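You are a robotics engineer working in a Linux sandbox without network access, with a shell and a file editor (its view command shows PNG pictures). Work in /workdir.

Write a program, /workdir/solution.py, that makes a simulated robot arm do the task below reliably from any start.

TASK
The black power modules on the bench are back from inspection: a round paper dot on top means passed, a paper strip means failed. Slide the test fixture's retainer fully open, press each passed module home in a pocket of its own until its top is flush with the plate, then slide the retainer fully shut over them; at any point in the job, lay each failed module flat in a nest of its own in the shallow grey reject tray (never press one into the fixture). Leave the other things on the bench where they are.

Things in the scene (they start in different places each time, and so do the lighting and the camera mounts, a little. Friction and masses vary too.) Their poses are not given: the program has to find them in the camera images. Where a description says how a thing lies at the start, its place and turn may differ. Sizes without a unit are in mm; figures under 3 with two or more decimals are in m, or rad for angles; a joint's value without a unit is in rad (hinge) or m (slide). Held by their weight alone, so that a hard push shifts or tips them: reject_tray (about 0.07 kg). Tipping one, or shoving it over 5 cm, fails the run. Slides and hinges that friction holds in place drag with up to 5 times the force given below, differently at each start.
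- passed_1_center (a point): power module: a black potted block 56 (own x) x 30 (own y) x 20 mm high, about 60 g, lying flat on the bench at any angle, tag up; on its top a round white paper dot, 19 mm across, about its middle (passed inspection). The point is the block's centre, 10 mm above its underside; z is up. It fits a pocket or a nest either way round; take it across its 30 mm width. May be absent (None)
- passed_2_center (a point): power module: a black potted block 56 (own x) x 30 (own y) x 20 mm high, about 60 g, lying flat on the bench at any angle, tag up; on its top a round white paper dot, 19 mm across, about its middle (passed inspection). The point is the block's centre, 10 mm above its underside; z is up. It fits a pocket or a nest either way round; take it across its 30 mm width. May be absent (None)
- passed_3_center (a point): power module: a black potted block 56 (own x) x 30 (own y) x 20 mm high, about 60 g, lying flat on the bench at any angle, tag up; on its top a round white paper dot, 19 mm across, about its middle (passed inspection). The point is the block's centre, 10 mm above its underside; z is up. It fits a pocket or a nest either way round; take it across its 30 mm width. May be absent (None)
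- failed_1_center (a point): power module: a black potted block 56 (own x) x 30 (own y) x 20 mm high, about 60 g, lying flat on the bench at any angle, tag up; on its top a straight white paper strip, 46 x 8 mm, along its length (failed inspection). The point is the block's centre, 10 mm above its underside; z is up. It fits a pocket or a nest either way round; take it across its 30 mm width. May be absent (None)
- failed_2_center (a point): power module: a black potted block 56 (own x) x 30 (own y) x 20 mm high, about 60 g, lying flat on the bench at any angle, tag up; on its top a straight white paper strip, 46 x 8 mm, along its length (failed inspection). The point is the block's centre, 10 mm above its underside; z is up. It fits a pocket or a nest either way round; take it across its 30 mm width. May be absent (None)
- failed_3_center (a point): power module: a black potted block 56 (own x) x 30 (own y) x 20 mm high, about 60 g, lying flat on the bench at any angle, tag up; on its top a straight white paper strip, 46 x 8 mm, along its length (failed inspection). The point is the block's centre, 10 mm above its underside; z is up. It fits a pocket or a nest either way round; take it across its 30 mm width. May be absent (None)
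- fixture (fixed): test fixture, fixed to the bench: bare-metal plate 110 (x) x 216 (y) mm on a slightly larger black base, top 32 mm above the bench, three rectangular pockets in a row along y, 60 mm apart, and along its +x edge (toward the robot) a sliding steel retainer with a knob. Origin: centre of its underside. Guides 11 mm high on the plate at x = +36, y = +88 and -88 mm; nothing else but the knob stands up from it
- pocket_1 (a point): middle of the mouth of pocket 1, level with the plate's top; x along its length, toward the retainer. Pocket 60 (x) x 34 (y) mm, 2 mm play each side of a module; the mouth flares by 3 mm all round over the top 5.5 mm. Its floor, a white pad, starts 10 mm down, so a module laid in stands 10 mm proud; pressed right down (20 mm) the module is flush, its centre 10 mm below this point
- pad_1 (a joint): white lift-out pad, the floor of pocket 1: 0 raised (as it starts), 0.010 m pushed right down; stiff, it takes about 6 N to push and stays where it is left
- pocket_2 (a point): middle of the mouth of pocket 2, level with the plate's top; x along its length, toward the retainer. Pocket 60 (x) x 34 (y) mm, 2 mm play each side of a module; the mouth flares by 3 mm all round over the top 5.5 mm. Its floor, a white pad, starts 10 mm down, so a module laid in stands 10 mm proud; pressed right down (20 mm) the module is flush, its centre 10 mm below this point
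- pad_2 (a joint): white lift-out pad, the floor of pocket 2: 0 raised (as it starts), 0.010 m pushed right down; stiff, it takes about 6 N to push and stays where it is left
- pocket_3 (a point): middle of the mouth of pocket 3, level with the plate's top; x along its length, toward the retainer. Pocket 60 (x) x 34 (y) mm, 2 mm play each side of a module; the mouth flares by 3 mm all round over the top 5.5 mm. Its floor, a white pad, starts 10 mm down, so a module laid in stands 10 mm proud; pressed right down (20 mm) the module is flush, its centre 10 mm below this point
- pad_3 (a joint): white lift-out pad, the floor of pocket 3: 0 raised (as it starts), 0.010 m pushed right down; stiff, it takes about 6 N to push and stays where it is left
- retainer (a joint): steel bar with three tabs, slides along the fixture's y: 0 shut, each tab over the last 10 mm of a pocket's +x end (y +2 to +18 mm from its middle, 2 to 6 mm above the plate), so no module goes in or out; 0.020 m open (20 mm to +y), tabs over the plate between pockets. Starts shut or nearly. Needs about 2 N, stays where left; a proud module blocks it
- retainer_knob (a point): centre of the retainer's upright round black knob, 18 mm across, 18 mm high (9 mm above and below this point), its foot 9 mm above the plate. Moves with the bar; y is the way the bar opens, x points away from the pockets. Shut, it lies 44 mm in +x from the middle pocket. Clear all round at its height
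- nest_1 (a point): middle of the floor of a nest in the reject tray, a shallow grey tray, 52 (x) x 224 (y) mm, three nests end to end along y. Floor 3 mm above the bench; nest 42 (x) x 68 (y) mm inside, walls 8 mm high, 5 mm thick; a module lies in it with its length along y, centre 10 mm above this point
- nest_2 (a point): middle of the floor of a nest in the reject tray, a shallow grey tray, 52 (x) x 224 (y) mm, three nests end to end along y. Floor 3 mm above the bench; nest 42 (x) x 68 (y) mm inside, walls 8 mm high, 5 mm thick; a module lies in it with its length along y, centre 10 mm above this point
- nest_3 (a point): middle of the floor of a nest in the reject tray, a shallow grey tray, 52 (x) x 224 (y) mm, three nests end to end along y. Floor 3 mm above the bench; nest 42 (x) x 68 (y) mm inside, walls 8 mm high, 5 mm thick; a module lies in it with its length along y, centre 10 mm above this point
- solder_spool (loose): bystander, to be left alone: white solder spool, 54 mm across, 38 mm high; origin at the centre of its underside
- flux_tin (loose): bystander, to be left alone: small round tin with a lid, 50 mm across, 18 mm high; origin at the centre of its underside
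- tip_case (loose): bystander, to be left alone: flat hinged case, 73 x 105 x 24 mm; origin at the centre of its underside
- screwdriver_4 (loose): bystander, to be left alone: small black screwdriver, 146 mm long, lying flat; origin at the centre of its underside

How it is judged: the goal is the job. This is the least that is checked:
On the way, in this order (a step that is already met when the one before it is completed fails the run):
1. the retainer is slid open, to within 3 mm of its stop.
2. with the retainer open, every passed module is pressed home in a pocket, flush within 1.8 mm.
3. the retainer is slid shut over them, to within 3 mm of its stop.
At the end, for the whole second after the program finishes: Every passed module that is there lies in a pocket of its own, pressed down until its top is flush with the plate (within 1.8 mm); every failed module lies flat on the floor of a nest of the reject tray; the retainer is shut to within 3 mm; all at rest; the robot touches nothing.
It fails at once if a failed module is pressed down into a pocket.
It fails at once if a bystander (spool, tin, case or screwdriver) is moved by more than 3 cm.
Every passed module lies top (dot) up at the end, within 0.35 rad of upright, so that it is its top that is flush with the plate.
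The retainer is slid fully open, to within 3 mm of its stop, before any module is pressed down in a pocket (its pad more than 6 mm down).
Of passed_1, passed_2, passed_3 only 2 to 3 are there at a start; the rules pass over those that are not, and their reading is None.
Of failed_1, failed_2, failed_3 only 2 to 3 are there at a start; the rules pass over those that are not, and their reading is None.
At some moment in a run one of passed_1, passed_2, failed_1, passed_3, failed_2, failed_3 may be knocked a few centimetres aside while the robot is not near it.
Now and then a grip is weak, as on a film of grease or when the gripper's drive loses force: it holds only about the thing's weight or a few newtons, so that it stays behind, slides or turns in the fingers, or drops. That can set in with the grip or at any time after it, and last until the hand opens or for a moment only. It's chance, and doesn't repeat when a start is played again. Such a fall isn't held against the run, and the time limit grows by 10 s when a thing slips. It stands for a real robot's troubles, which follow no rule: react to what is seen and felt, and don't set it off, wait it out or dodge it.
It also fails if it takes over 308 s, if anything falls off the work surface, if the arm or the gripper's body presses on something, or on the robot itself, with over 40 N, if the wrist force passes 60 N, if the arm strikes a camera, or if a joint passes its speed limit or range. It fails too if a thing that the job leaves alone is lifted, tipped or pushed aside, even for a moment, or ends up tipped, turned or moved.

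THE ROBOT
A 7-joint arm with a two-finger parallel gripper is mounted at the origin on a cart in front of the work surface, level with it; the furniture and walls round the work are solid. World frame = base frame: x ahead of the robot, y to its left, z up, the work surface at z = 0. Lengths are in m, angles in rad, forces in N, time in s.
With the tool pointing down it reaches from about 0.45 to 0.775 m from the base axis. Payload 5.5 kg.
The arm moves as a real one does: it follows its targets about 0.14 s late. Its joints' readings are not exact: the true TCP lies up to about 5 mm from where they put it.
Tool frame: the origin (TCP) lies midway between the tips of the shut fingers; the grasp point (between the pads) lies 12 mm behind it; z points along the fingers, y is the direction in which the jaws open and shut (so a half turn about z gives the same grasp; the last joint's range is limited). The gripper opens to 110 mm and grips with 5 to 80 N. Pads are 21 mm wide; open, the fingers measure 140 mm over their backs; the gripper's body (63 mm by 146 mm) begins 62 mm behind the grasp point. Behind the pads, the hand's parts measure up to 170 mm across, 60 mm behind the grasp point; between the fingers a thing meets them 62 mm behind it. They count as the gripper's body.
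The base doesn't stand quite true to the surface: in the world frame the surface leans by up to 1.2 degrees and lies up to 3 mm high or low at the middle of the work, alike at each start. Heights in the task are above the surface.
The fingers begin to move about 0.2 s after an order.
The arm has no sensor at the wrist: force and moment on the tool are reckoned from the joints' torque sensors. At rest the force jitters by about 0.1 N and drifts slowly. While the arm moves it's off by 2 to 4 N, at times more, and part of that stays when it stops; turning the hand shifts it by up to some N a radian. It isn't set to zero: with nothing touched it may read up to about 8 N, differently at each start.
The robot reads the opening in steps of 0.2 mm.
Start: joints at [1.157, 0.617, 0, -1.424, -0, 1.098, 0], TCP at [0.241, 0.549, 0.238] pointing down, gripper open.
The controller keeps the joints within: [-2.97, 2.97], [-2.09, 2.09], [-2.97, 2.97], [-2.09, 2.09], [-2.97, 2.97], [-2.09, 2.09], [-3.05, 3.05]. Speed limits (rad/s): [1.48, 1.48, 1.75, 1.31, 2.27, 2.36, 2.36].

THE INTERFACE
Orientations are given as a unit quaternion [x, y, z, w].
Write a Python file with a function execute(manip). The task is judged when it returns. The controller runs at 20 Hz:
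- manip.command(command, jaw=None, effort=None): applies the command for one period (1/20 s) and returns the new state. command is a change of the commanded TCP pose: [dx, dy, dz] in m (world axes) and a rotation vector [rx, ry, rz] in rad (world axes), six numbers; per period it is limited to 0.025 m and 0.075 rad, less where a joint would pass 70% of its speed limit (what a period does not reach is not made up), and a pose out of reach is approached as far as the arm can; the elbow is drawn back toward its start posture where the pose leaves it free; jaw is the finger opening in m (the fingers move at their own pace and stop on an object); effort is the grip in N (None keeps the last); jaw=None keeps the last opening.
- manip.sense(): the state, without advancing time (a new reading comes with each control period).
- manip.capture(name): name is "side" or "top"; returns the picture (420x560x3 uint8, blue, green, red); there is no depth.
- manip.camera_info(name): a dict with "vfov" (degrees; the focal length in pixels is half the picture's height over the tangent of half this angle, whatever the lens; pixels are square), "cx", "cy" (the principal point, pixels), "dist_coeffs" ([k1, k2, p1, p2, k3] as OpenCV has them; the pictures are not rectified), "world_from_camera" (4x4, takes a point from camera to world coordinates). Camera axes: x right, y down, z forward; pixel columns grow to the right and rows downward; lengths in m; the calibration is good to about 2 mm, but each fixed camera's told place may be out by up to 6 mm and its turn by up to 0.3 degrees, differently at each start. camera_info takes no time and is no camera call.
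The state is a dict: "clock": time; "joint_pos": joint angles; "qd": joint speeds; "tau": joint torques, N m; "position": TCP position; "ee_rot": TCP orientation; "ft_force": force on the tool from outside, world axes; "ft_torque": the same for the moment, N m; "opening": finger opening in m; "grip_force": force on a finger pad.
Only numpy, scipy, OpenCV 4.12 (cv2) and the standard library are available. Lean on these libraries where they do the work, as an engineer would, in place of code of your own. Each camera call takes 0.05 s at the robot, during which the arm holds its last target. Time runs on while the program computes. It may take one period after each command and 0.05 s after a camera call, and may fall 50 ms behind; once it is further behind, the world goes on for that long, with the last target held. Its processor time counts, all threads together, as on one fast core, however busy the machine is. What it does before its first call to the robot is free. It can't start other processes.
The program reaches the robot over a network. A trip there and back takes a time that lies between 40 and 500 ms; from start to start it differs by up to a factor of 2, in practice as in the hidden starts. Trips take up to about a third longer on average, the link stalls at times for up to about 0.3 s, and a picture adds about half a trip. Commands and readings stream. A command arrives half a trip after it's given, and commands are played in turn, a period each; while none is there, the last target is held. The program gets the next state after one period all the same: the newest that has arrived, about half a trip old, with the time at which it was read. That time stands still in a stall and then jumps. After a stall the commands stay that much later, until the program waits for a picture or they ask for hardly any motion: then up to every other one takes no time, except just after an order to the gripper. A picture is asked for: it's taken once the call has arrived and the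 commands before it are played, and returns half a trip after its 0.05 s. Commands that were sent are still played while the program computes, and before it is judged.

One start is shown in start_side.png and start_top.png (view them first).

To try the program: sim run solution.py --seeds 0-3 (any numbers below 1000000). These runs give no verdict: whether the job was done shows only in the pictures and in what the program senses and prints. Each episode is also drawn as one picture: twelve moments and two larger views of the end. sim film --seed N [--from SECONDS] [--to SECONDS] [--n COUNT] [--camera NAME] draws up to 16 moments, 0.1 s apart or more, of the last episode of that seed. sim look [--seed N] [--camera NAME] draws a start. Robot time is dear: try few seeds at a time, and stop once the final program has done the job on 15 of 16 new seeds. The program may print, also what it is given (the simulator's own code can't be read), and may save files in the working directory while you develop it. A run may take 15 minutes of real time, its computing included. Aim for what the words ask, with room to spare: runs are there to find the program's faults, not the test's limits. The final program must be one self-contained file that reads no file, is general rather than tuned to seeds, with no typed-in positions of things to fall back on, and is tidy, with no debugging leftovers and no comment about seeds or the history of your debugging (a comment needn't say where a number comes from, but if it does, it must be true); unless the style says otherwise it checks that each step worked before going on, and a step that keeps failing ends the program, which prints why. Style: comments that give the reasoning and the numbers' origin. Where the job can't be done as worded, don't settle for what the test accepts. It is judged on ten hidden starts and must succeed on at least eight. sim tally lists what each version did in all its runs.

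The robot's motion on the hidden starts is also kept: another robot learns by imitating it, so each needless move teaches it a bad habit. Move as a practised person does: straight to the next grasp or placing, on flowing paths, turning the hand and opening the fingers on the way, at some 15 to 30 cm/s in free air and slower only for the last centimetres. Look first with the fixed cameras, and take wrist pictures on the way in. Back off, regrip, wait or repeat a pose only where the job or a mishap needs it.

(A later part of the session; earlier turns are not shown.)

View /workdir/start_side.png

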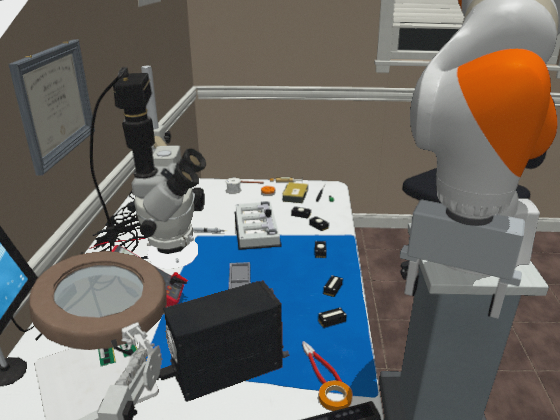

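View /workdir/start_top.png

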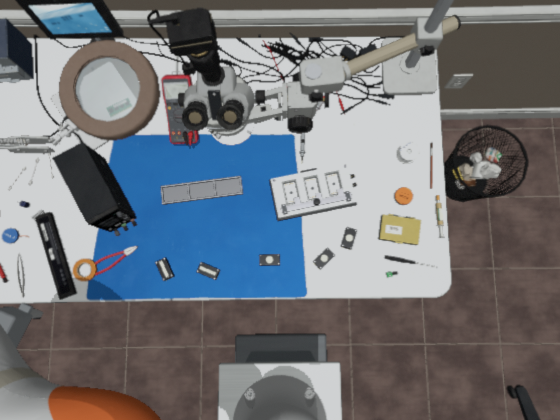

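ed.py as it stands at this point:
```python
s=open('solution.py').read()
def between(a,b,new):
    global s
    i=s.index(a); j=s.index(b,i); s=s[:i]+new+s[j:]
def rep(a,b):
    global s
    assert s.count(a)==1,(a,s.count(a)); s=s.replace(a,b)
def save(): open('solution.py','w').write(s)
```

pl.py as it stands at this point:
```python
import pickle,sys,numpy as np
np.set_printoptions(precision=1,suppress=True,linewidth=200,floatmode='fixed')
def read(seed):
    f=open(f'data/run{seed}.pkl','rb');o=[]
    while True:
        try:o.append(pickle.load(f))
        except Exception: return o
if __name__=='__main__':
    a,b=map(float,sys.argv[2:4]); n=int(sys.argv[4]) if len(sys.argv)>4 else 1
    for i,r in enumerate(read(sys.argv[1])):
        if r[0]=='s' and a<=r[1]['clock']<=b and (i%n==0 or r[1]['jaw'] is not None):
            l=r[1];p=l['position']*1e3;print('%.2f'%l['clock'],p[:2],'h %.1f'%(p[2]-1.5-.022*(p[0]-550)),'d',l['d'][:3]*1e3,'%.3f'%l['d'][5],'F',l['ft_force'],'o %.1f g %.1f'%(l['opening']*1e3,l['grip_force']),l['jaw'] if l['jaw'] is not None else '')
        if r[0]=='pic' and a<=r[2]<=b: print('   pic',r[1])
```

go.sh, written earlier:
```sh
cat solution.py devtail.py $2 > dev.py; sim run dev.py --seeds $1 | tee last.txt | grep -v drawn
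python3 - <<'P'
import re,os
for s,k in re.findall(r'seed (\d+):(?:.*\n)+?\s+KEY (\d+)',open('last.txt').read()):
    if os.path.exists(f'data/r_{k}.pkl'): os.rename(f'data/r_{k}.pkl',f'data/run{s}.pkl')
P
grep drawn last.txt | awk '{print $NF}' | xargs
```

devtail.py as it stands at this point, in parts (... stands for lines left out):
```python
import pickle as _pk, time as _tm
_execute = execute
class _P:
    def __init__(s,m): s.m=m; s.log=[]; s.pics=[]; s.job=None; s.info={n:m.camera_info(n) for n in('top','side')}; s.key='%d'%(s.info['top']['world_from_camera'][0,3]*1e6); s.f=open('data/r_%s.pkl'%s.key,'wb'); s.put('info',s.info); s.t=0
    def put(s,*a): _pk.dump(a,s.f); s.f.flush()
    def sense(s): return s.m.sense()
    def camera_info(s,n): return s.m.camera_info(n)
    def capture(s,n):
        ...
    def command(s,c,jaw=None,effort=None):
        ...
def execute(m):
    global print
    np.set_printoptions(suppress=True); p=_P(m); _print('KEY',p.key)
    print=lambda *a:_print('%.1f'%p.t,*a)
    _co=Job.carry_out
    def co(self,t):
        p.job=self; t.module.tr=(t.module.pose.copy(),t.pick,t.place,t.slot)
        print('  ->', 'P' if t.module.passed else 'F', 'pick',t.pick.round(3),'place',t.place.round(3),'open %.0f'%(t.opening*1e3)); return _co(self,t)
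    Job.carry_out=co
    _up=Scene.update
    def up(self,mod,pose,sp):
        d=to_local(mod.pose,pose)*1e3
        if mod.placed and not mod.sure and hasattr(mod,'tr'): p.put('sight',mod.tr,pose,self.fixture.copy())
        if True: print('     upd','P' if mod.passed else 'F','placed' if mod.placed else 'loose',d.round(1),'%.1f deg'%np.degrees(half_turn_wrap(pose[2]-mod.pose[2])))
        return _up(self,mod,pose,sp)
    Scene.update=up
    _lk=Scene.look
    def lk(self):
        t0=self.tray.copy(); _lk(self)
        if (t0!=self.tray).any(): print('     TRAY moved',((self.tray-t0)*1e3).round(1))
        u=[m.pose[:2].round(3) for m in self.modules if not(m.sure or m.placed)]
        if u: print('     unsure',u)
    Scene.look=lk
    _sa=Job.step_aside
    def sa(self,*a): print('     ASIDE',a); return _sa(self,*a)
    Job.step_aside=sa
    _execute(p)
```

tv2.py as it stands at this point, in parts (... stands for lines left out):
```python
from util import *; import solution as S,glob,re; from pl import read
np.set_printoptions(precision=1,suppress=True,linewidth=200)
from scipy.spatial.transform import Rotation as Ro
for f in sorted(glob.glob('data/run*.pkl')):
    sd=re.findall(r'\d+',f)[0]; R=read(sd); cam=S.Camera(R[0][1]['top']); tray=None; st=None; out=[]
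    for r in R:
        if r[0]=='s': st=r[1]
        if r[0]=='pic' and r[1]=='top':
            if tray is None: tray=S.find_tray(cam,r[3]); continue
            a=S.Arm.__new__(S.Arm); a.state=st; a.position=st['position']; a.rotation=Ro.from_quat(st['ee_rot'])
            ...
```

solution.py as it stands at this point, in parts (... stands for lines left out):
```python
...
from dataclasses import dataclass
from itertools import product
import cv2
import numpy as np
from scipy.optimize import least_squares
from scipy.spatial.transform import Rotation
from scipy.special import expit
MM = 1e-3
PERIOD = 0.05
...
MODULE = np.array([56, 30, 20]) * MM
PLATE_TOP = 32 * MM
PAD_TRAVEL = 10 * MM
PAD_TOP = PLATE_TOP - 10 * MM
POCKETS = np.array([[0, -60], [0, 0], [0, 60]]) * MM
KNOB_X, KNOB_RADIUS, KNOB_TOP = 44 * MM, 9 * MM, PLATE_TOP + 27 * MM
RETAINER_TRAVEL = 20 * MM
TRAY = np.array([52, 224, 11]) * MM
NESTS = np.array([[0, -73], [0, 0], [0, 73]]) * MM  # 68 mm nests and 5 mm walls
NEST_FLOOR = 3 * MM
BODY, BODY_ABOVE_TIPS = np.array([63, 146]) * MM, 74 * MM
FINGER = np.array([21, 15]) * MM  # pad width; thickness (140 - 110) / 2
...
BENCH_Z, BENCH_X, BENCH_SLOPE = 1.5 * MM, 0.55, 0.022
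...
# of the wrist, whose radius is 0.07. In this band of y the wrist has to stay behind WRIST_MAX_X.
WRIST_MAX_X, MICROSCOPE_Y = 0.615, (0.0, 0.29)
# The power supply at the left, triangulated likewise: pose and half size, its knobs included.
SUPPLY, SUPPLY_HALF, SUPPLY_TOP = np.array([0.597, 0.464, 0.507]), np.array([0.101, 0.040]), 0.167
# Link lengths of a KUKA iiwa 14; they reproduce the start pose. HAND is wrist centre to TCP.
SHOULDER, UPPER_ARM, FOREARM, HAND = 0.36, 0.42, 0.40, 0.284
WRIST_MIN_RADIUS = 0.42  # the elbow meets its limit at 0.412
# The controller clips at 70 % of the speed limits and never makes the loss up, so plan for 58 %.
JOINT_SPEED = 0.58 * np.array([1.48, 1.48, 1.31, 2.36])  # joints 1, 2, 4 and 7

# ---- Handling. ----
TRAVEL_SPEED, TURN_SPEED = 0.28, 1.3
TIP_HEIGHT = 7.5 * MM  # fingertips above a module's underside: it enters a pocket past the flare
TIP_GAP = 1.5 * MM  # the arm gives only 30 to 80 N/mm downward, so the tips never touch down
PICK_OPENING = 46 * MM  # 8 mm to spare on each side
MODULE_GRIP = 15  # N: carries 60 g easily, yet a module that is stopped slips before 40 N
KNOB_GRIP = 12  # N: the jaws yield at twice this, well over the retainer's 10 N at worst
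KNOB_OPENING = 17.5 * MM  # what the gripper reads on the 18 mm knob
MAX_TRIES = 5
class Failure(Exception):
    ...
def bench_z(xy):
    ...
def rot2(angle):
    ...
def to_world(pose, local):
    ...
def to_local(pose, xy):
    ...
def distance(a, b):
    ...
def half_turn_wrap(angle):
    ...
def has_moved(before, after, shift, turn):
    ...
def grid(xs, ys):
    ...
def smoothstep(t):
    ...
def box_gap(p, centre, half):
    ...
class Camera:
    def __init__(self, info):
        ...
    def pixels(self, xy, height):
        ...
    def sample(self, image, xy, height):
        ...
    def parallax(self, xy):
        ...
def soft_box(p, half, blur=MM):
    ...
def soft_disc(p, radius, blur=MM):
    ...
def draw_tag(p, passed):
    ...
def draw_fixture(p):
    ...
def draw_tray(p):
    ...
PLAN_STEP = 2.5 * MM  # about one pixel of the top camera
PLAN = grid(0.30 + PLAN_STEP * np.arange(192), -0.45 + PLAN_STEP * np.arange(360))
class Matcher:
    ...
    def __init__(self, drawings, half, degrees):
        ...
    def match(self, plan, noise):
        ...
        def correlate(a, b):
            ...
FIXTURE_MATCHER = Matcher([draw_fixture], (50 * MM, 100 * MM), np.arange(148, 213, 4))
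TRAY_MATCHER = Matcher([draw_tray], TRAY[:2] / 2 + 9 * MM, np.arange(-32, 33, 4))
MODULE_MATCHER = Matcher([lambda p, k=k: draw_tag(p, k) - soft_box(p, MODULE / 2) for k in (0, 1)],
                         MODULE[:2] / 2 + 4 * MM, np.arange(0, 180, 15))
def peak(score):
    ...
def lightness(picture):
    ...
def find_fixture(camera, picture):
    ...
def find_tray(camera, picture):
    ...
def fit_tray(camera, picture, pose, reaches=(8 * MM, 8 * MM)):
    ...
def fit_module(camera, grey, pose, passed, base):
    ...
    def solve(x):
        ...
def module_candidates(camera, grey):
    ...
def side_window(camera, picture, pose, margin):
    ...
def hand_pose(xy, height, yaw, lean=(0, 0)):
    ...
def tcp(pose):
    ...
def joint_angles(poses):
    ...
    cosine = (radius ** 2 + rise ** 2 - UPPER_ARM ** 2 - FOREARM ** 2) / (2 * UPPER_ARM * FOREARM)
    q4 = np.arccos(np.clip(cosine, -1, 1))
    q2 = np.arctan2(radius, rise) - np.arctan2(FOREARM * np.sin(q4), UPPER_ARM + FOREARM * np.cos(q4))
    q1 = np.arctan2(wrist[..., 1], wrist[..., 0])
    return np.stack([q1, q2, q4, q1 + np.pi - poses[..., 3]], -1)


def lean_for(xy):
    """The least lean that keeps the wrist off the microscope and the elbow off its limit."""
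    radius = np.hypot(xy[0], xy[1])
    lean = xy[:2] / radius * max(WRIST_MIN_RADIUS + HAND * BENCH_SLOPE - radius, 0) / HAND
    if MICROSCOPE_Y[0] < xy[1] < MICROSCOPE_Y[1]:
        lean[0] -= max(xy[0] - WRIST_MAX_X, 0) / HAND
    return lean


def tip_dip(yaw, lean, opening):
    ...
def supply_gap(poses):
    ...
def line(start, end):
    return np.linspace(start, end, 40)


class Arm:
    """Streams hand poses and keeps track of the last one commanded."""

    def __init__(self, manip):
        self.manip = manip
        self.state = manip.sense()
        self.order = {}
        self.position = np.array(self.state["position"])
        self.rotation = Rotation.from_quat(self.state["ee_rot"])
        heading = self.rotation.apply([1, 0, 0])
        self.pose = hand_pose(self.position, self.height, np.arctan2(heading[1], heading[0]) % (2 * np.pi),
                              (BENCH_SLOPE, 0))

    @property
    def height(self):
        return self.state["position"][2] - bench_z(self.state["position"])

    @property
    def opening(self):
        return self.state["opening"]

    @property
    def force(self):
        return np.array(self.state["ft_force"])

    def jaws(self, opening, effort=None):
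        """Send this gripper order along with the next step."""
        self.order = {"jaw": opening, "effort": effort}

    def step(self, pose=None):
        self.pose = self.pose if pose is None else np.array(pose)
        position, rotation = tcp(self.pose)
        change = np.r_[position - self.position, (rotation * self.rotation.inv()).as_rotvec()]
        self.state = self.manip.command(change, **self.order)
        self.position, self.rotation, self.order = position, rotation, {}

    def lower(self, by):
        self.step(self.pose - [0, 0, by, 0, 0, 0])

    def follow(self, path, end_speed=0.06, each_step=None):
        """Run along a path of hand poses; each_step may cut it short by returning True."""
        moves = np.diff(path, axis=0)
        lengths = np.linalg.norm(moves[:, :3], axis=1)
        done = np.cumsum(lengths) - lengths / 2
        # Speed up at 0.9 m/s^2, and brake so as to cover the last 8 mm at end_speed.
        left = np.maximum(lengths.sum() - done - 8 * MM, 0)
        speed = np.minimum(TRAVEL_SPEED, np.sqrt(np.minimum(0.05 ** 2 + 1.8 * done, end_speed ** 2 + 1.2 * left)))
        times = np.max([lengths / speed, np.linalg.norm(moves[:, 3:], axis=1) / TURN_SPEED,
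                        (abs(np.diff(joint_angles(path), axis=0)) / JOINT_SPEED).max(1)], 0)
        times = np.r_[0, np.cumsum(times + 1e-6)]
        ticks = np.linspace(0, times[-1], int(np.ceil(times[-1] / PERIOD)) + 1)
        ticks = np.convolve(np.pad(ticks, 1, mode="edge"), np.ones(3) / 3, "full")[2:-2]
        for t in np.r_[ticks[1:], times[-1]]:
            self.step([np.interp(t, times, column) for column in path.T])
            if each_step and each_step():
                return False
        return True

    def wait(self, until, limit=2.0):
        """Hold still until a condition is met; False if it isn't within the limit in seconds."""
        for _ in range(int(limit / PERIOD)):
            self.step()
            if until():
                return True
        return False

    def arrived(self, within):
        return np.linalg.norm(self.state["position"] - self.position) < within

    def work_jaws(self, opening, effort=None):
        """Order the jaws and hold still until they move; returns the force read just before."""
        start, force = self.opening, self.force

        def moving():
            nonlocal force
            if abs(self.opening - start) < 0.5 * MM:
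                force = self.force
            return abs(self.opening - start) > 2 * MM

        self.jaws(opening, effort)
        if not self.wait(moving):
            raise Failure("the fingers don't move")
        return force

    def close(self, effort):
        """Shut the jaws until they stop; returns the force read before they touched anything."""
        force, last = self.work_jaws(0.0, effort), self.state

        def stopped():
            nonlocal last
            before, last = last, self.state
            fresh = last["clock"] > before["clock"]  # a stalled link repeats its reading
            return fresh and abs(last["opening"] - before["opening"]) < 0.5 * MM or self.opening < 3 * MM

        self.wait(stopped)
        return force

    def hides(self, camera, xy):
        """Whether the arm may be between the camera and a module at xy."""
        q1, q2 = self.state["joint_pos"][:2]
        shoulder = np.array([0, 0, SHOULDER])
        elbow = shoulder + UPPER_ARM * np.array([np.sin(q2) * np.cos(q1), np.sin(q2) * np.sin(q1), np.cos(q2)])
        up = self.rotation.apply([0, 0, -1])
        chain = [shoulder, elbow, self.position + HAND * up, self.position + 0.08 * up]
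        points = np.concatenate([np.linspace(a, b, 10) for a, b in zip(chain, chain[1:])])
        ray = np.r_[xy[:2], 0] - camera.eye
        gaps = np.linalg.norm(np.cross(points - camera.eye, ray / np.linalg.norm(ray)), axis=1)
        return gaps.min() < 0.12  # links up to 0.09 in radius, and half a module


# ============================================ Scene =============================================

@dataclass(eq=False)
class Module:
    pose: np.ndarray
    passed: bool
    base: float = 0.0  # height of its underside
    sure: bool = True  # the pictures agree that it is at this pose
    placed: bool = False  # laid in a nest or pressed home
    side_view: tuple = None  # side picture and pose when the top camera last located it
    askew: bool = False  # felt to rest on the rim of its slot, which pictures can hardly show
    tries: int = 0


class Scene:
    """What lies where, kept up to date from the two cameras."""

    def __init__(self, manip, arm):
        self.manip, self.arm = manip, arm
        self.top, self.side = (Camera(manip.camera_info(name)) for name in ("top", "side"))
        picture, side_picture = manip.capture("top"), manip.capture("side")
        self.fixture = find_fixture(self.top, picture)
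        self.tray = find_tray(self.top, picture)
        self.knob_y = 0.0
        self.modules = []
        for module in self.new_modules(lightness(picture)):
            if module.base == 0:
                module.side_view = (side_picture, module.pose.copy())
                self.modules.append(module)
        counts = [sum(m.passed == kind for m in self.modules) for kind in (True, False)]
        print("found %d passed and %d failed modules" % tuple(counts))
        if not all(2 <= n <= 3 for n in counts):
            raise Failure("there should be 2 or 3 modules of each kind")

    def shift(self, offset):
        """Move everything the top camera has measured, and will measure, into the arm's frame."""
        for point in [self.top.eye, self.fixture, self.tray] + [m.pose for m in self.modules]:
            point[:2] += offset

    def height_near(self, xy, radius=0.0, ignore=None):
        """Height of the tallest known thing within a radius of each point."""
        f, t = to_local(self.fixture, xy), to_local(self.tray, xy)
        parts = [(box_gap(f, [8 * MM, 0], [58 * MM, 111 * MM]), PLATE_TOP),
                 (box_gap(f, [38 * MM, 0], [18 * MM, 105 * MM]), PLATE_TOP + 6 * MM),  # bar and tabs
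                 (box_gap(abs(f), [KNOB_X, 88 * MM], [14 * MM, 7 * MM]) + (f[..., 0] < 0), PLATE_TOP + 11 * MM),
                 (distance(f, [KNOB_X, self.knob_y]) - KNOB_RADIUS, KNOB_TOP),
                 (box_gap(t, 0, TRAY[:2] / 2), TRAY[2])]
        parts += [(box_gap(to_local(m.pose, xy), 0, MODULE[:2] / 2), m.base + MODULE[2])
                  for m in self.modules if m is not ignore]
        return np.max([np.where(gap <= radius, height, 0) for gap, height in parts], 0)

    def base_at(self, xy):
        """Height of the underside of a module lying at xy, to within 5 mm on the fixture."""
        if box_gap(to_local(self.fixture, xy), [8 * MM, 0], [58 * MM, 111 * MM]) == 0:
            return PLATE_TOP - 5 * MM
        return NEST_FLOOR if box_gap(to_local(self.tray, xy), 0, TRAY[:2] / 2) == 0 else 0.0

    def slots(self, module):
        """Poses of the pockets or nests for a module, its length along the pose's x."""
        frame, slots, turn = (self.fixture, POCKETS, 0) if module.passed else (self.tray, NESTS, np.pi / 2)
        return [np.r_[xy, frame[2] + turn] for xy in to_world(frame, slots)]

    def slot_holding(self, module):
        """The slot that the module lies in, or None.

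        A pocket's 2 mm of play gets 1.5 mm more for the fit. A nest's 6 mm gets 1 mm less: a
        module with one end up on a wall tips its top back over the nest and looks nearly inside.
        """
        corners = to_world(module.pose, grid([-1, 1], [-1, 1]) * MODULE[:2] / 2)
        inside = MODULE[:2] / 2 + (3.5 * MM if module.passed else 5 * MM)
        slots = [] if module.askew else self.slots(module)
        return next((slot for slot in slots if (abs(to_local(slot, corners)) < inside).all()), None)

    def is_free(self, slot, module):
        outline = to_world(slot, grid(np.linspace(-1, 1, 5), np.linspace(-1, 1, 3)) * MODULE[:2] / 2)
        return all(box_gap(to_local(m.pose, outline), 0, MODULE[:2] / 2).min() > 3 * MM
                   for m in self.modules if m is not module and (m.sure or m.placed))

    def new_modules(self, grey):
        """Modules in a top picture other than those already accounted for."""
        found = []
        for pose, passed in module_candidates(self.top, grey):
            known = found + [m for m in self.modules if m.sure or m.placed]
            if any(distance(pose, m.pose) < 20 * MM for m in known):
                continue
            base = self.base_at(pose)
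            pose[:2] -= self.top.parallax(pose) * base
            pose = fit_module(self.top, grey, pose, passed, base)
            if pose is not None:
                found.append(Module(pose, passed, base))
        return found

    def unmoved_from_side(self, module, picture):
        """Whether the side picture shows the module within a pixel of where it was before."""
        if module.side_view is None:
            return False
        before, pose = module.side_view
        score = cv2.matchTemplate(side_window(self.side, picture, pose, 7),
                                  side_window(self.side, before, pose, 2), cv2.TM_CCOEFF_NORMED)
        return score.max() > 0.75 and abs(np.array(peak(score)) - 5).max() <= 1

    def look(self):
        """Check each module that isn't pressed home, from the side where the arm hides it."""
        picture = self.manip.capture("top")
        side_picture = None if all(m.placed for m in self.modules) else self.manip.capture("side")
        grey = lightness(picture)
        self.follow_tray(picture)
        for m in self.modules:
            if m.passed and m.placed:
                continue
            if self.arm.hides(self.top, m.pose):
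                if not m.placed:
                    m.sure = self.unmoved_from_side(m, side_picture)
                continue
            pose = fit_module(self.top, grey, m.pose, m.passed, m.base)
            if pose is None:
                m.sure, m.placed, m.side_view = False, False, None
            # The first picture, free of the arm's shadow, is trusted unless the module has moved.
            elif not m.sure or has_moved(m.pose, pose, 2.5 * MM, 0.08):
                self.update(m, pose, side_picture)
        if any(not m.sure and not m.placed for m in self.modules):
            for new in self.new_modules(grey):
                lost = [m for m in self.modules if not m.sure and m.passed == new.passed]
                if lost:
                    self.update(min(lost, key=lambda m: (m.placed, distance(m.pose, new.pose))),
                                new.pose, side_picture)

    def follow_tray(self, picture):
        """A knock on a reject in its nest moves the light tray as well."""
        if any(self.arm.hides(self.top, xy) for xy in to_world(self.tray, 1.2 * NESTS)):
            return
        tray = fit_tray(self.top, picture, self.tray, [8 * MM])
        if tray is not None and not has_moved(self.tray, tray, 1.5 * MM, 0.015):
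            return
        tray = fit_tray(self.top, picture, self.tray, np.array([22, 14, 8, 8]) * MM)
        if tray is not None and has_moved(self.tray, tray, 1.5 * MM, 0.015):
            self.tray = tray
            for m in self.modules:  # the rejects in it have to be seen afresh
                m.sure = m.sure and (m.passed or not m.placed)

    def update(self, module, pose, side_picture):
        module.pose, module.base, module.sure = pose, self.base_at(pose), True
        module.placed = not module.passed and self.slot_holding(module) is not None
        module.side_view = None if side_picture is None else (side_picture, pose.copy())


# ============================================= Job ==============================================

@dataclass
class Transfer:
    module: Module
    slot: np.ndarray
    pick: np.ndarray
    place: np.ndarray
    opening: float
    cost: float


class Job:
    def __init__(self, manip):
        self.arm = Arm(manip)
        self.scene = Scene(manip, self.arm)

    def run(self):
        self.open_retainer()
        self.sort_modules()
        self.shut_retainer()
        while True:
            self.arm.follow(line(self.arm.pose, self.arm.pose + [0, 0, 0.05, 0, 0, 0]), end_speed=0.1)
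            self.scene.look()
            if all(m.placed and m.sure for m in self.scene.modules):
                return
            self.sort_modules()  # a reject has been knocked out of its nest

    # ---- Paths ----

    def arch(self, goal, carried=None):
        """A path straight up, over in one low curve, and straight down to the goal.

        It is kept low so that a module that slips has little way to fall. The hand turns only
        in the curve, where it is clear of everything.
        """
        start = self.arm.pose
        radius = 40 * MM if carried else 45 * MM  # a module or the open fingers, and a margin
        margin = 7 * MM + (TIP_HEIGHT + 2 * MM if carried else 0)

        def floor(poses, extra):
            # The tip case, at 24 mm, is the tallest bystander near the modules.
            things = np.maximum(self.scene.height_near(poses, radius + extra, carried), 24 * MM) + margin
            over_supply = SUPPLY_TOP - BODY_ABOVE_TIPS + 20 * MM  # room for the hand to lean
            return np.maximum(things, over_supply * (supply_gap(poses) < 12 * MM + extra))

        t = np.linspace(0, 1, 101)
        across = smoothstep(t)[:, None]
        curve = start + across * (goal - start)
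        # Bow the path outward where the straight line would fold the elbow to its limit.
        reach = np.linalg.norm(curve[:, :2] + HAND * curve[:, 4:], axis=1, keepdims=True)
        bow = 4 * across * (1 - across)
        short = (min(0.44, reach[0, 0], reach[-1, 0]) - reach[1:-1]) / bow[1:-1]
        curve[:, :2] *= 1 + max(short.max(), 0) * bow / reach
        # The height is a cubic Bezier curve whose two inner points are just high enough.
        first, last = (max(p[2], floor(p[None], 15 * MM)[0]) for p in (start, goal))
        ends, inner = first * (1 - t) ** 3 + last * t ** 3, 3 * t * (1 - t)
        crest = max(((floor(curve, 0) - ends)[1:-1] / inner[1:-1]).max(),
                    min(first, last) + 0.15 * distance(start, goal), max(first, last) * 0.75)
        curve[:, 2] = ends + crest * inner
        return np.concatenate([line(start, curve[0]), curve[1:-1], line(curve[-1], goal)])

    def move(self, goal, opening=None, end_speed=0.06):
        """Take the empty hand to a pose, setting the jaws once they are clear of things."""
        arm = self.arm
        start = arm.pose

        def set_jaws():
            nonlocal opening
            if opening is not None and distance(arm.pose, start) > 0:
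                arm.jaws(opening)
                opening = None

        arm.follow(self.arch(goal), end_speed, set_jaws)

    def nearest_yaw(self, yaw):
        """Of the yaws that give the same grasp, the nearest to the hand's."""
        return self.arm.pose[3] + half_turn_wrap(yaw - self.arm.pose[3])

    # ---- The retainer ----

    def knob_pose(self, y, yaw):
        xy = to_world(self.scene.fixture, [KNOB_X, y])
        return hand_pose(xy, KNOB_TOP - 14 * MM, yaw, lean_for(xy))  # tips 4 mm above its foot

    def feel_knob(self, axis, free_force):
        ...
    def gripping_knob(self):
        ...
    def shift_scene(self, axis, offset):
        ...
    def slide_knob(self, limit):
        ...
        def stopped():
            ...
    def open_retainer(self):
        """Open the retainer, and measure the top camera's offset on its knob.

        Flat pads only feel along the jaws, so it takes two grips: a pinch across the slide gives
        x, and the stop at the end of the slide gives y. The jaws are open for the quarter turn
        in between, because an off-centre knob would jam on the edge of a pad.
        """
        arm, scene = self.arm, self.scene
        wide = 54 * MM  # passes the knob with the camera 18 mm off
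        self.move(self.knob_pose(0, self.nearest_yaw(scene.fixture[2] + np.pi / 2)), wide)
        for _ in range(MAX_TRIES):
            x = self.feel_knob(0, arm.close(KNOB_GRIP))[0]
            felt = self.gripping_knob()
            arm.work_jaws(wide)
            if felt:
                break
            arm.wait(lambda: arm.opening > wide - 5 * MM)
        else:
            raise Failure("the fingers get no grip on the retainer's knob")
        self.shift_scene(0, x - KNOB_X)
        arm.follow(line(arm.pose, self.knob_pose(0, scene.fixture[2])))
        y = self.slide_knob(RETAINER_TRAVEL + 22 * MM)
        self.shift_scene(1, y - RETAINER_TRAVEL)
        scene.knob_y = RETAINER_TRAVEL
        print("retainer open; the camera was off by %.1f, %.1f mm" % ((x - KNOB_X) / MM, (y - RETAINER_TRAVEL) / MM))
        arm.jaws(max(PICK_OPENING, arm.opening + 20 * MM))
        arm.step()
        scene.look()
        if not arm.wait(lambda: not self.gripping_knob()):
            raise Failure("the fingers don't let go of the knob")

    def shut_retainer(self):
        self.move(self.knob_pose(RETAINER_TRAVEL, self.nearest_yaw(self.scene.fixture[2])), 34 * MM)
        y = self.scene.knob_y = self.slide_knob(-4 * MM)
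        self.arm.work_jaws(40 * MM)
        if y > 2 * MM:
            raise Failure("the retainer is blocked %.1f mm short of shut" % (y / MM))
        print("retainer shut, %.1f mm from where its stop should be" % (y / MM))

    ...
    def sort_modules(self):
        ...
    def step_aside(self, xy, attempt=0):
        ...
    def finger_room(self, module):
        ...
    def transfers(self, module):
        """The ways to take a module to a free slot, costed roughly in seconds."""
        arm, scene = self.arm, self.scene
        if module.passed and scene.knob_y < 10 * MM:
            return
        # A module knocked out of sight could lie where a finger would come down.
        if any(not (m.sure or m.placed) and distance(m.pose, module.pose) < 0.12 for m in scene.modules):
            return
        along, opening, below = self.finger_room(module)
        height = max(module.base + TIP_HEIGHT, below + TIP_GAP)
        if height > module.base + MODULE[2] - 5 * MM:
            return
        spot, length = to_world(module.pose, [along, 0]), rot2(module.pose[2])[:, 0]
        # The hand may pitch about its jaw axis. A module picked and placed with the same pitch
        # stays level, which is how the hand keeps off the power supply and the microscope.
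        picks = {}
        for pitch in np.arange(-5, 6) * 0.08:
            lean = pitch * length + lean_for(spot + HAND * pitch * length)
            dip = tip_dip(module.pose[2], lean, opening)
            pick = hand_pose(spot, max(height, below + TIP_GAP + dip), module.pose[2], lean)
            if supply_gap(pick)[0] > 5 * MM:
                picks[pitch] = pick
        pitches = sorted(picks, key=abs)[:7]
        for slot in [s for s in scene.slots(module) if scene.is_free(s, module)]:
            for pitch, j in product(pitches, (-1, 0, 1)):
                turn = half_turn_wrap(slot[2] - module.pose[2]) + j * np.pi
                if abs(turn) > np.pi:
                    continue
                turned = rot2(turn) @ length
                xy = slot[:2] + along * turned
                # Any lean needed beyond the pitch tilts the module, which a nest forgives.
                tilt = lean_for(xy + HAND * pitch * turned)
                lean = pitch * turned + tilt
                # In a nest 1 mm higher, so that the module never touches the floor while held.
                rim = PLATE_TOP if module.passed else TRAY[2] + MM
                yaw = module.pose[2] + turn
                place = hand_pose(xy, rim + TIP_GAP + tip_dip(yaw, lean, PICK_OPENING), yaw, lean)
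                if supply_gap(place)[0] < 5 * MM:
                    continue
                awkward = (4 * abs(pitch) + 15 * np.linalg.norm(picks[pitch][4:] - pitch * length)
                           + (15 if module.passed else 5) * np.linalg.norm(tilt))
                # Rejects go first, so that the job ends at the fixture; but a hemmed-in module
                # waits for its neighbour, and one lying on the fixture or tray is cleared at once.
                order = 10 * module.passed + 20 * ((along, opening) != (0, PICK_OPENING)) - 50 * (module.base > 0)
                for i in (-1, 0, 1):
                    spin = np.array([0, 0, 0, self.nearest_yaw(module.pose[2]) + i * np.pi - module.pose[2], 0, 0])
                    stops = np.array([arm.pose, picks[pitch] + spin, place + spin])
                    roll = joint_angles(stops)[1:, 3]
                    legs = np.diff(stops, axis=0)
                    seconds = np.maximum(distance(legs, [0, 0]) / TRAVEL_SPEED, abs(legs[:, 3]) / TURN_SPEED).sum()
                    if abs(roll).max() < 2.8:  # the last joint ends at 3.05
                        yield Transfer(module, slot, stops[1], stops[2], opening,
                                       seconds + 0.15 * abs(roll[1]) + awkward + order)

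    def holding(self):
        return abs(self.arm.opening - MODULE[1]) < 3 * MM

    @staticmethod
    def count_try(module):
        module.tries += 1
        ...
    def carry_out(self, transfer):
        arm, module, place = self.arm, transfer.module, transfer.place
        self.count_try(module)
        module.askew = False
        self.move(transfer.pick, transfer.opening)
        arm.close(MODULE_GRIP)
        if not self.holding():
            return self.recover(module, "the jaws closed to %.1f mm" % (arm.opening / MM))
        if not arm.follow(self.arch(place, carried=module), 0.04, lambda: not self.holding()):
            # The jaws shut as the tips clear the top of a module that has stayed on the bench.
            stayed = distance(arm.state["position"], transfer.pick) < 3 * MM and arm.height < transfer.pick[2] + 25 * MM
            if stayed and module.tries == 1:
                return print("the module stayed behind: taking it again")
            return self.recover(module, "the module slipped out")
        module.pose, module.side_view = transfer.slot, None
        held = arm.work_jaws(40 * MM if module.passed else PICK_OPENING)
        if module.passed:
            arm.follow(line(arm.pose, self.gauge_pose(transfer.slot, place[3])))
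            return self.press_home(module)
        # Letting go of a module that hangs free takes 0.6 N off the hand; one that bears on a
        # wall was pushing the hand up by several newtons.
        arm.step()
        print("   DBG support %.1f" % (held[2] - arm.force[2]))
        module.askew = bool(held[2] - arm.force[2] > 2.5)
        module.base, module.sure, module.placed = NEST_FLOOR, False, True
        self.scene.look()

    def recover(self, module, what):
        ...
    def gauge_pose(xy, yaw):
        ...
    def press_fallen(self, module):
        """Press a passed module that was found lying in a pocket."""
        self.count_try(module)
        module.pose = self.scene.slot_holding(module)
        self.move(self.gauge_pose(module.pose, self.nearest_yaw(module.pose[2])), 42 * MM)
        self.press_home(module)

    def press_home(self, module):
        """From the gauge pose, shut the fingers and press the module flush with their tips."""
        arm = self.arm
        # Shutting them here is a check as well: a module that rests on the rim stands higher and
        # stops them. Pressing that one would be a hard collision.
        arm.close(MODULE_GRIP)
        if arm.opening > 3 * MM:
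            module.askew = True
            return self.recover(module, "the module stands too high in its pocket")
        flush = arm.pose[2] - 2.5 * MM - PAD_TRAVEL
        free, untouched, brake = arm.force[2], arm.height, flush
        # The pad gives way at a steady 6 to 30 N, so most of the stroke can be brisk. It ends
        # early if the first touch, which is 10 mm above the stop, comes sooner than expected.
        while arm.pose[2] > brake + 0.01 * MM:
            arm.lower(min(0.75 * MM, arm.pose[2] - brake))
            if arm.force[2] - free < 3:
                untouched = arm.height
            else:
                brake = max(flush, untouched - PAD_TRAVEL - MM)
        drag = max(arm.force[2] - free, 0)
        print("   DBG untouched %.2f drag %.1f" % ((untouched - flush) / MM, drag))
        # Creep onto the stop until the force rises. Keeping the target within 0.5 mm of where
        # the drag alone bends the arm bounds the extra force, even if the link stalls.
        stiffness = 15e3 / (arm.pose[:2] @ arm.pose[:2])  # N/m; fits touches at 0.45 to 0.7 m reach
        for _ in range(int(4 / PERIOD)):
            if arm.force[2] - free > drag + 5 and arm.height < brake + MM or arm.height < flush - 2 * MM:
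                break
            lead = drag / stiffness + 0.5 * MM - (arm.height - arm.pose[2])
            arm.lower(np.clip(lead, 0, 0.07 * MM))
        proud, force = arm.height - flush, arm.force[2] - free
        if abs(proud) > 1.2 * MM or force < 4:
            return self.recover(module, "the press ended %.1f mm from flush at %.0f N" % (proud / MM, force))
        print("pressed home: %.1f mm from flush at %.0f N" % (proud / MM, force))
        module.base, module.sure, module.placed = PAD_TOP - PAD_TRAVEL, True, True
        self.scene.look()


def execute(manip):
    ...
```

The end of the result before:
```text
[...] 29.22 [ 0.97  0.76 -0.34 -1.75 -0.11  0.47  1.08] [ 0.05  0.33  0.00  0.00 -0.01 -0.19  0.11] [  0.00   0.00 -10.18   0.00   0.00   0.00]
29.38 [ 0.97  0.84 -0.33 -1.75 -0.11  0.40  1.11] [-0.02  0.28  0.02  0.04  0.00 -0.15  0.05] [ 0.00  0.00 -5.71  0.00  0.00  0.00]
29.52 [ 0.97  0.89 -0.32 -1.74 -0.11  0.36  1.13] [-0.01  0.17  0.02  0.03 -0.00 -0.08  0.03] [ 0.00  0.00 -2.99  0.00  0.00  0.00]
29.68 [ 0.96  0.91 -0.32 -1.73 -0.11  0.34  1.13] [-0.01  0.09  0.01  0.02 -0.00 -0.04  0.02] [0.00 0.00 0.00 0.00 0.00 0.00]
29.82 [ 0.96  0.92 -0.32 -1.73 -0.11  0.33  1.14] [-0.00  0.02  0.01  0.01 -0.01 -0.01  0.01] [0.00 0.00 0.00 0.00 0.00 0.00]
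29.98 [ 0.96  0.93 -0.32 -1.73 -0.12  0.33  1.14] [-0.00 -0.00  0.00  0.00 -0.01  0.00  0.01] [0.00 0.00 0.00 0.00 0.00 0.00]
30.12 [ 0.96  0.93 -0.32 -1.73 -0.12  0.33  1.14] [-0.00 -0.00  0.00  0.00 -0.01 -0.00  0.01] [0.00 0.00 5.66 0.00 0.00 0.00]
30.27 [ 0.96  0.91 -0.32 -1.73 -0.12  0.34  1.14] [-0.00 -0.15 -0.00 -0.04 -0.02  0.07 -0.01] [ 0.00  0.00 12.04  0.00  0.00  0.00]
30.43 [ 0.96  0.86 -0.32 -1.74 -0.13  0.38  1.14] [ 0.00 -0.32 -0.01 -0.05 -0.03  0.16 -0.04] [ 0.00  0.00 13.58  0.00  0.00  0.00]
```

```bash
cd /workdir; python3 - <<'E'
from ed import *
between("# The controller clips","\n# ---- Handling",'''# The controller clips at 70 % of the speed limits and never makes the loss up. Joints 1, 2, 4 and
# 7 are planned at 58 %; joint 1 at 48 %, as it was seen to run a fifth faster when the hand leans.
JOINT_SPEED = np.array([0.48, 0.58, 0.58, 0.58]) * [1.48, 1.48, 1.31, 2.36]
''')
rep('''def lean_for(xy):''','''def roll_margin(poses):
    """What is left of joint 7's range of 3.05, less an allowance for this simple arm model."""
    return 2.85 - abs(joint_angles(poses)[..., 3]) - 1.5 * np.linalg.norm(poses[..., 4:], axis=-1)


def lean_for(xy):''')
between("    def nearest_yaw(","    # ---- The retainer",'''    def least_turn(self, pose):
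        """Of the hand poses half a turn apart, the nearest that joint 7 can reach."""
        options = [pose + [0, 0, 0, n * np.pi, 0, 0] for n in range(-2, 3)]
        return min((p for p in options if roll_margin(p) > 0), key=lambda p: abs(p[3] - self.arm.pose[3]))

''')
rep("self.move(self.knob_pose(0, self.nearest_yaw(scene.fixture[2] + np.pi / 2)), wide)","self.move(self.least_turn(self.knob_pose(0, scene.fixture[2] + np.pi / 2)), wide)")
rep("self.move(self.knob_pose(RETAINER_TRAVEL, self.nearest_yaw(self.scene.fixture[2])), 34 * MM)","self.move(self.least_turn(self.knob_pose(RETAINER_TRAVEL, self.scene.fixture[2])), 36 * MM)")
rep("self.move(self.gauge_pose(module.pose, self.nearest_yaw(module.pose[2])), 42 * MM)","self.move(self.least_turn(self.gauge_pose(module.pose, module.pose[2])), 42 * MM)")
between("                yaw = module.pose[2] + turn\n","    def holding(",'''                yaw = module.pose[2] + turn
                place = hand_pose(xy, rim + TIP_GAP + tip_dip(yaw, lean, MODULE[1]), yaw, lean)
                if supply_gap(place)[0] < 5 * MM:
                    continue
                # A tilted module is held a little higher up, which leaves it less of a drop.
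                pick = picks[pitch] + [0, 0, min(np.linalg.norm(tilt) * MODULE[1] / 2, 2.5 * MM), 0, 0, 0]
                awkward = (4 * abs(pitch) + 15 * np.linalg.norm(pick[4:] - pitch * length)
                           + (15 if module.passed else 8) * np.linalg.norm(tilt))
                # Rejects go first, so that the job ends at the fixture; but a hemmed-in module
                # waits for its neighbour, and one lying on the fixture or tray is cleared at once.
                order = 10 * module.passed + 20 * ((along, opening) != (0, PICK_OPENING)) - 50 * (module.base > 0)
                spins = np.outer(np.arange(-2, 3), [0, 0, 0, np.pi, 0, 0])
                picks_spun, places_spun = pick + spins, place + spins
                margin = np.minimum(roll_margin(picks_spun), roll_margin(places_spun))
                cost = (np.maximum(distance(arm.pose, pick) / TRAVEL_SPEED, abs(picks_spun[:, 3] - arm.pose[3]) / TURN_SPEED)
                        + max(distance(pick, place) / TRAVEL_SPEED, abs(turn) / TURN_SPEED)
                        - 0.2 * roll_margin(places_spun) + awkward + order)
                for i in np.flatnonzero(margin > 0):
                    yield Transfer(module, slot, picks_spun[i], places_spun[i], opening, cost[i])

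''')
rep('''    def arrived(self, within):''','''    def resync(self):
        """At rest in free air: take up whatever motion the controller may have clipped."""
        rotation = Rotation.from_quat(self.state["ee_rot"])
        if not self.arrived(1.5 * MM) or (rotation * self.rotation.inv()).magnitude() > 0.02:
            self.position, self.rotation = np.array(self.state["position"]), rotation

    def arrived(self, within):''')
rep('''        arm.close(MODULE_GRIP)
        if not self.holding():''','''        arm.close(MODULE_GRIP)
        arm.resync()
        if not self.holding():''')
rep('''        module.base, module.sure, module.placed = NEST_FLOOR, False, True
''','''        module.base, module.sure, module.placed = NEST_FLOOR, False, True
        arm.resync()
''')
between("        A pocket's 2 mm of play","        slots = [] if",'''        The play, 2 mm in a pocket and 6 in a nest, gets an allowance for the fit. Along a nest it
        is cut to 5 mm instead: a module with one end up on a wall tips its top back over the nest.
        """
        corners = to_world(module.pose, grid([-1, 1], [-1, 1]) * MODULE[:2] / 2)
        inside = MODULE[:2] / 2 + np.array([3.5, 3.5] if module.passed else [5, 7]) * MM
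''')
save()
s=open('devtail.py').read()
s=s.replace("    _execute(p)","""    _rs=Arm.resync
    def rs(self):
        if not self.arrived(1.5e-3): print('     RESYNC',(self.state['position']-self.position)*1e3)
        _rs(self)
    Arm.resync=rs
    _execute(p)""")
open('devtail.py','w').write(s)
E
cat > weak.py <<'E'
from pl import *; import glob,re
for f in sorted(glob.glob('data/run*.pkl')):
    sd=re.findall(r'\d+',f)[0]; S=[r[1] for r in read(sd) if r[0]=='s']; jaw=1; out=[]
    for i,l in enumerate(S):
        if l['jaw'] is not None: jaw=l['jaw']
        if jaw==0 and i>2 and abs(l['opening']-.03)<.0012 and abs(S[i-2]['opening']-.03)<.0012 and l['grip_force']<13 and S[i-2]['position'][2]<.2: out.append('%.1f:%.1f(h%.0f)'%(l['clock'],l['grip_force'],l['position'][2]*1e3))
    if out: print(sd,*out)
E
python3 weak.py
cat > hook.py <<'E'

_st={'n':0,'k':0,'held':False}
def HOOK(p,c,jaw,effort):
    s=p.m.sense(); held=abs(s['opening']-.03)<.002 and s['grip_force']>10 and s['position'][2]>0.03
    if jaw is not None: _st['k']=0; _st['armed']=(jaw==0)
    if held and _st.get('armed'):
        _st['k']+=1
        if _st['k']==1: _st['n']+=1; _st['at']=np.random.RandomState(int(p.key)+_st['n']).randint(1,22)
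        if _st['n'] in(1,3,5,6) and _st['k']==_st['at']: print('   HOOK drop',s['position'].round(3)); _st['close']=4; return c,0.034,effort
    if _st.get('close',0)>0:
        _st['close']-=1
        if _st['close']==0 and jaw is None: return c,0.0,effort
    return c,jaw,effort
E
bash go.sh 20-23 hook.py | grep -v DBG
```

```text
0 12.8:9.6(h49) 12.9:6.6(h52)
14 27.9:4.7(h19) 27.9:1.5(h21) 28.0:1.3(h24)
17 25.1:8.4(h7) 25.2:3.3(h9) 25.2:2.9(h13) 25.3:2.9(h19) 34.1:6.1(h37)
2 12.1:8.0(h19) 12.2:6.8(h25) 12.2:6.6(h35) 12.3:6.6(h43) 12.3:6.6(h49) 12.4:6.6(h54) 12.4:6.6(h57) 12.5:6.6(h59) 12.5:6.6(h61) 12.6:6.6(h62) 12.6:6.6(h63) 12.7:6.6(h64) 12.7:6.6(h64) 12.8:6.6(h64) 12.8:6.6(h63) 12.9:6.6(h63) 12.9:6.6(h62) 13.0:6.6(h61) 13.0:6.6(h58) 13.1:6.6(h56) 13.1:6.6(h52) 13.2:6.6(h47) 13.2:6.6(h41) 13.3:6.6(h35) 13.3:6.6(h29) 13.4:6.6(h26) 13.4:6.6(h23) 13.5:6.6(h21) 16.8:12.1(h6) 16.8:12.1(h6) 16.8:12.1(h6) 16.9:11.3(h17) 17.0:11.3(h20) 17.0:11.3(h22) 17.1:11.3(h26) 17.1:11.3(h34) 17.2:11.3(h44) 17.2:11.3(h53) 17.3:11.3(h61) 17.4:11.3(h68) 17.4:11.3(h73) 17.4:11.3(h77) 17.5:11.3(h80) 17.5:11.3(h83) 17.6:11.3(h86) 17.6:11.3(h89) 17.7:11.3(h90) 17.7:11.3(h92) 17.8:11.3(h94) 17.8:11.3(h95) 17.9:11.3(h96) 17.9:11.3(h97) 18.0:11.3(h98) 18.0:11.3(h98) 18.1:11.3(h99) 18.1:11.3(h99) 18.2:11.3(h99) 18.2:11.3(h99) 18.3:11.3(h99) 18.3:11.3(h98) 18.4:11.3(h98) 18.4:11.3(h97) 18.5:11.3(h96) 18.5:11.3(h95) 18.6:11.3(h94) 18.6:11.3(h92) 18.7:11.3(h91) 18.7:11.3(h89) 18.8:11.3(h87) 18.8:11.3(h84) 18.9:11.3(h81) 18.9:11.3(h77) 19.0:11.3(h75) 19.0:11.3(h75) 19.0:11.3(h75) 19.1:11.3(h52) 19.2:11.3(h45) 19.2:11.3(h38) 19.3:11.3(h32) 19.3:11.3(h28) 29.7:5.5(h9) 29.8:3.9(h12) 29.8:3.7(h18)
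7 10.5:5.8(h7) 10.5:4.3(h9) 10.6:4.1(h12) 10.6:3.6(h18) 19.8:6.3(h6) 19.8:2.3(h8) 19.9:2.0(h11) 19.9:1.9(h17)
seed 20: ran (37.28 s, 0.22 s of it while the program computed)
  peaks (forces smoothed over 0.04 s; joint_speed as a share of its limit): {'wrist_N': 27.69, 'joint_speed': 0.56}
  printed:
    KEY 339698
    0.0 found 2 passed and 2 failed modules
    7.8 retainer open; the camera was off by -1.8, -5.4 mm
    7.9      TRAY moved [-2.  -0.4 -1.1]
    8.4   -> F pick [0.423 0.011 0.008 2.28  0.01  0.   ] place [0.568 0.144 0.014 1.865 0.    0.   ] open 46
    11.5    HOOK drop [0.567 0.143 0.031]
    11.9   -> F pick [0.448 0.188 0.008 1.304 0.    0.   ] place [0.547 0.214 0.014 1.865 0.    0.   ] open 46
    15.2   -> P pick [ 0.43  -0.181  0.008  3.67   0.     0.   ] place [ 0.566 -0.163  0.034  3.158  0.     0.   ] open 46
    18.9    HOOK drop [ 0.443 -0.18   0.053]
    19.2 the module slipped out: looking for it
    19.7      ASIDE (array([ 0.52553158, -0.16900194]),)
    21.2      upd P loose [26.2 -6.9] -28.7 deg
    21.2   -> P pick [ 0.56  -0.161  0.034  3.169  0.     0.   ] place [ 0.574 -0.163  0.034  3.158  0.     0.   ] open 46
    28.0 pressed home: -0.1 mm from flush at 19 N
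    28.0      upd F placed [1.5 1.7] 0.6 deg
    28.0      TRAY moved [ 0.5 -2.1 -1.2]
    28.0      unsure [array([0.568, 0.144])]
    28.0      ASIDE (array([0.56773642, 0.1438213 , 1.86459937]), 0)
    29.4      unsure [array([0.568, 0.144])]
    29.4      ASIDE (array([0.56773642, 0.1438213 , 1.86459937]), 1)
    31.2      upd F placed [0. 0.] -0.0 deg
    31.2      TRAY moved [1.5 2.4 2.2]
    31.2      unsure [array([0.568, 0.144])]
    31.2      ASIDE (array([0.56773642, 0.1438213 , 1.86459937]), 2)
    35.5      unsure [array([0.568, 0.144])]
    35.5 stopped: a module can't be found tag up
seed 21: ran (37.18 s, 0.6 s of it while the program computed)
  peaks (forces smoothed over 0.04 s; joint_speed as a share of its limit): {'wrist_N': 28.05, 'joint_speed': 0.51}
  printed:
    KEY 332078
    0.0 found 3 passed and 2 failed modules
    7.4 retainer open; the camera was off by 2.7, 8.1 mm
    7.9   -> F pick [0.486 0.118 0.008 3.713 0.    0.   ] place [ 0.602 -0.091  0.014  4.479  0.     0.   ] open 46
    9.8 the module stayed behind: taking it again
    9.8   -> F pick [0.486 0.118 0.008 3.713 0.    0.   ] place [ 0.602 -0.091  0.014  4.479  0.     0.   ] open 46
    12.9   -> F pick [ 0.46  -0.209  0.008  3.008  0.     0.   ] place [ 0.585 -0.162  0.014  4.479  0.     0.   ] open 46
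    16.2    HOOK drop [ 0.506 -0.191  0.055]
    16.6 the module slipped out: looking for it
    17.0      ASIDE (array([ 0.54350503, -0.17728387]),)
    18.5      upd F placed [2.5 1.3] -0.0 deg
    18.5      upd F loose [10.8 -6.9] 68.8 deg
    18.5   -> F pick [ 0.534 -0.169  0.012  4.209  0.     0.   ] place [ 0.585 -0.162  0.014  4.479  0.     0.   ] open 46
    20.9 the jaws closed to 33.3 mm: looking for it
    21.3      ASIDE (array([ 0.53368198, -0.16898304]),)
    22.8      upd F loose [-0.1 -0.2] 0.2 deg
    22.8   -> F pick [ 0.534 -0.169  0.012  4.212  0.     0.   ] place [ 0.585 -0.162  0.014  4.479  0.     0.   ] open 46
    25.2 the jaws closed to 33.3 mm: looking for it
    25.5      ASIDE (array([ 0.53378269, -0.16918226]),)
    27.1      upd F loose [-0.  -0.3] 0.2 deg
    27.1   -> F pick [ 0.534 -0.169  0.012  4.215  0.     0.   ] place [ 0.585 -0.162  0.014  4.479  0.     0.   ] open 46
    29.4 the jaws closed to 33.3 mm: looking for it
    29.7      ASIDE (array([ 0.53404908, -0.16931666]),)
    31.3      upd F loose [-0.  -0.5] -0.2 deg
    31.3   -> F pick [ 0.534 -0.17   0.012  4.211  0.     0.   ] place [ 0.585 -0.162  0.014  4.479  0.     0.   ] open 46
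    33.6 the jaws closed to 33.5 mm: looking for it
    33.9      ASIDE (array([ 0.53447075, -0.16959192]),)
    35.5      upd F loose [ 0.  -0.4] -0.0 deg
    35.5   -> F pick [ 0.535 -0.17   0.012  4.211  0.     0.   ] place [ 0.585 -0.162  0.014  4.479  0.     0.   ] open 46
    35.5 stopped: the same module has gone wrong 5 times
seed 22: ran (42.21 s, 0.6 s of it while the program computed)
  peaks (forces smoothed over 0.04 s; joint_speed as a share of its limit): {'wrist_N': 27.31, 'joint_speed': 0.57}
  printed:
    KEY 335476
    0.0 found 2 passed and 2 failed modules
    8.2 retainer open; the camera was off by -1.8, -0.7 mm
    8.9   -> F pick [0.474 0.197 0.008 4.096 0.    0.   ] place [0.613 0.277 0.014 4.911 0.    0.   ] open 46
    11.6    HOOK drop [0.485 0.203 0.047]
    12.0 the module slipped out: looking for it
    12.4      ASIDE (array([0.55819825, 0.24524907]),)
    14.2      upd F loose [-8.1 14.1] 27.1 deg
    14.2   -> F pick [0.542 0.247 0.008 4.569 0.    0.   ] place [0.613 0.277 0.014 4.911 0.    0.   ] open 46
    18.4   -> F pick [ 0.44  -0.234  0.008  5.168  0.     0.   ] place [ 0.628  0.205  0.015  4.911 -0.045  0.   ] open 46
    23.0    HOOK drop [ 0.484 -0.132  0.086]
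    23.5 the module slipped out: looking for it
    24.1      ASIDE (array([ 0.53921935, -0.00324503]),)
    25.5      upd F placed [ 1.5 -0.2] -0.5 deg
    25.5      unsure [array([ 0.539, -0.003])]
    25.5   -> P pick [ 0.462 -0.105  0.008  3.322  0.     0.   ] place [ 0.605 -0.07   0.034  3.199  0.     0.   ] open 46
    32.9 pressed home: -0.3 mm from flush at 18 N
    32.9      unsure [array([0.437, 0.03 ]), array([ 0.539, -0.003])]
    32.9      ASIDE (array([0.43705238, 0.03034893, 0.72459929]), 0)
    34.7      upd P loose [-0.1 -0. ] -0.1 deg
    34.7      unsure [array([ 0.539, -0.003])]
    34.7      ASIDE (array([ 0.53921935, -0.00324503,  2.02686407]), 1)
    36.1      unsure [array([ 0.539, -0.003])]
    36.1      ASIDE (array([ 0.53921935, -0.00324503,  2.02686407]), 2)
    40.4      unsure [array([ 0.539, -0.003])]
    40.4 stopped: a module can't be found tag up
seed 23: ran (46.68 s, 0.57 s of it while the program computed)
  peaks (forces smoothed over 0.04 s; joint_speed as a share of its limit): {'wrist_N': 25.13, 'joint_speed': 0.57}
  printed:
    KEY 316512
    0.0 found 3 passed and 2 failed modules
    6.8 retainer open; the camera was off by 0.9, -2.8 mm
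    7.5   -> F pick [ 0.457 -0.113  0.008  1.476  0.     0.   ] place [ 0.575 -0.137  0.014  1.392  0.     0.   ] open 46
    10.2    HOOK drop [ 0.462 -0.114  0.038]
    10.6 the module slipped out: looking for it
    11.0      ASIDE (array([ 0.54731494, -0.13117329]),)
    12.6      upd F loose [ 3.9 11.7] 6.0 deg
    12.6   -> F pick [ 0.536 -0.126  0.012  1.581  0.     0.   ] place [ 0.575 -0.137  0.014  1.392  0.     0.   ] open 46
    15.3 the jaws closed to 19.8 mm: looking for it
    15.7      ASIDE (array([ 0.53600099, -0.12613477]),)
    17.2      unsure [array([ 0.536, -0.126])]
    17.2   -> P pick [ 0.487  0.235  0.008  1.782 -0.017  0.078] place [ 0.624  0.102  0.034  2.98  -0.079  0.013] open 46
    23.9 pressed home: -0.3 mm from flush at 12 N
    23.9      unsure [array([ 0.467, -0.04 ]), array([ 0.536, -0.126])]
    23.9      ASIDE (array([ 0.46697456, -0.04028716, -0.09362019]), 0)
    25.8      upd P loose [ 0. -0.] 0.1 deg
    25.8      unsure [array([ 0.536, -0.126])]
    25.8   -> P pick [ 0.479  0.066  0.008  4.395 -0.025 -0.076] place [ 0.634  0.161  0.034  2.98  -0.079  0.013] open 46
    29.7    HOOK drop [0.601 0.14  0.081]
    30.1 the module slipped out: looking for it
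    30.6      ASIDE (array([0.63354724, 0.16106463]),)
    32.5      upd P loose [-1.2 -0.2] -80.4 deg
    32.5      unsure [array([ 0.536, -0.126])]
    37.4 pressed home: -0.6 mm from flush at 14 N
    37.4      unsure [array([ 0.536, -0.126])]
    37.4      ASIDE (array([ 0.53600099, -0.12613477,  1.58083667]), 0)
    39.0      unsure [array([ 0.536, -0.126])]
    39.0      ASIDE (array([ 0.53600099, -0.12613477,  1.58083667]), 1)
    40.9      unsure [array([ 0.536, -0.126])]
    40.9      ASIDE (array([ 0.53600099, -0.12613477,  1.58083667]), 2)
    45.0      unsure [array([ 0.536, -0.126])]
    45.0 stopped: a module can't be found tag up
4 run
/workdir/pics/film_48_20.png /workdir/pics/film_48_21.png /workdir/pics/film_48_22.png /workdir/pics/film_48_23.png
```

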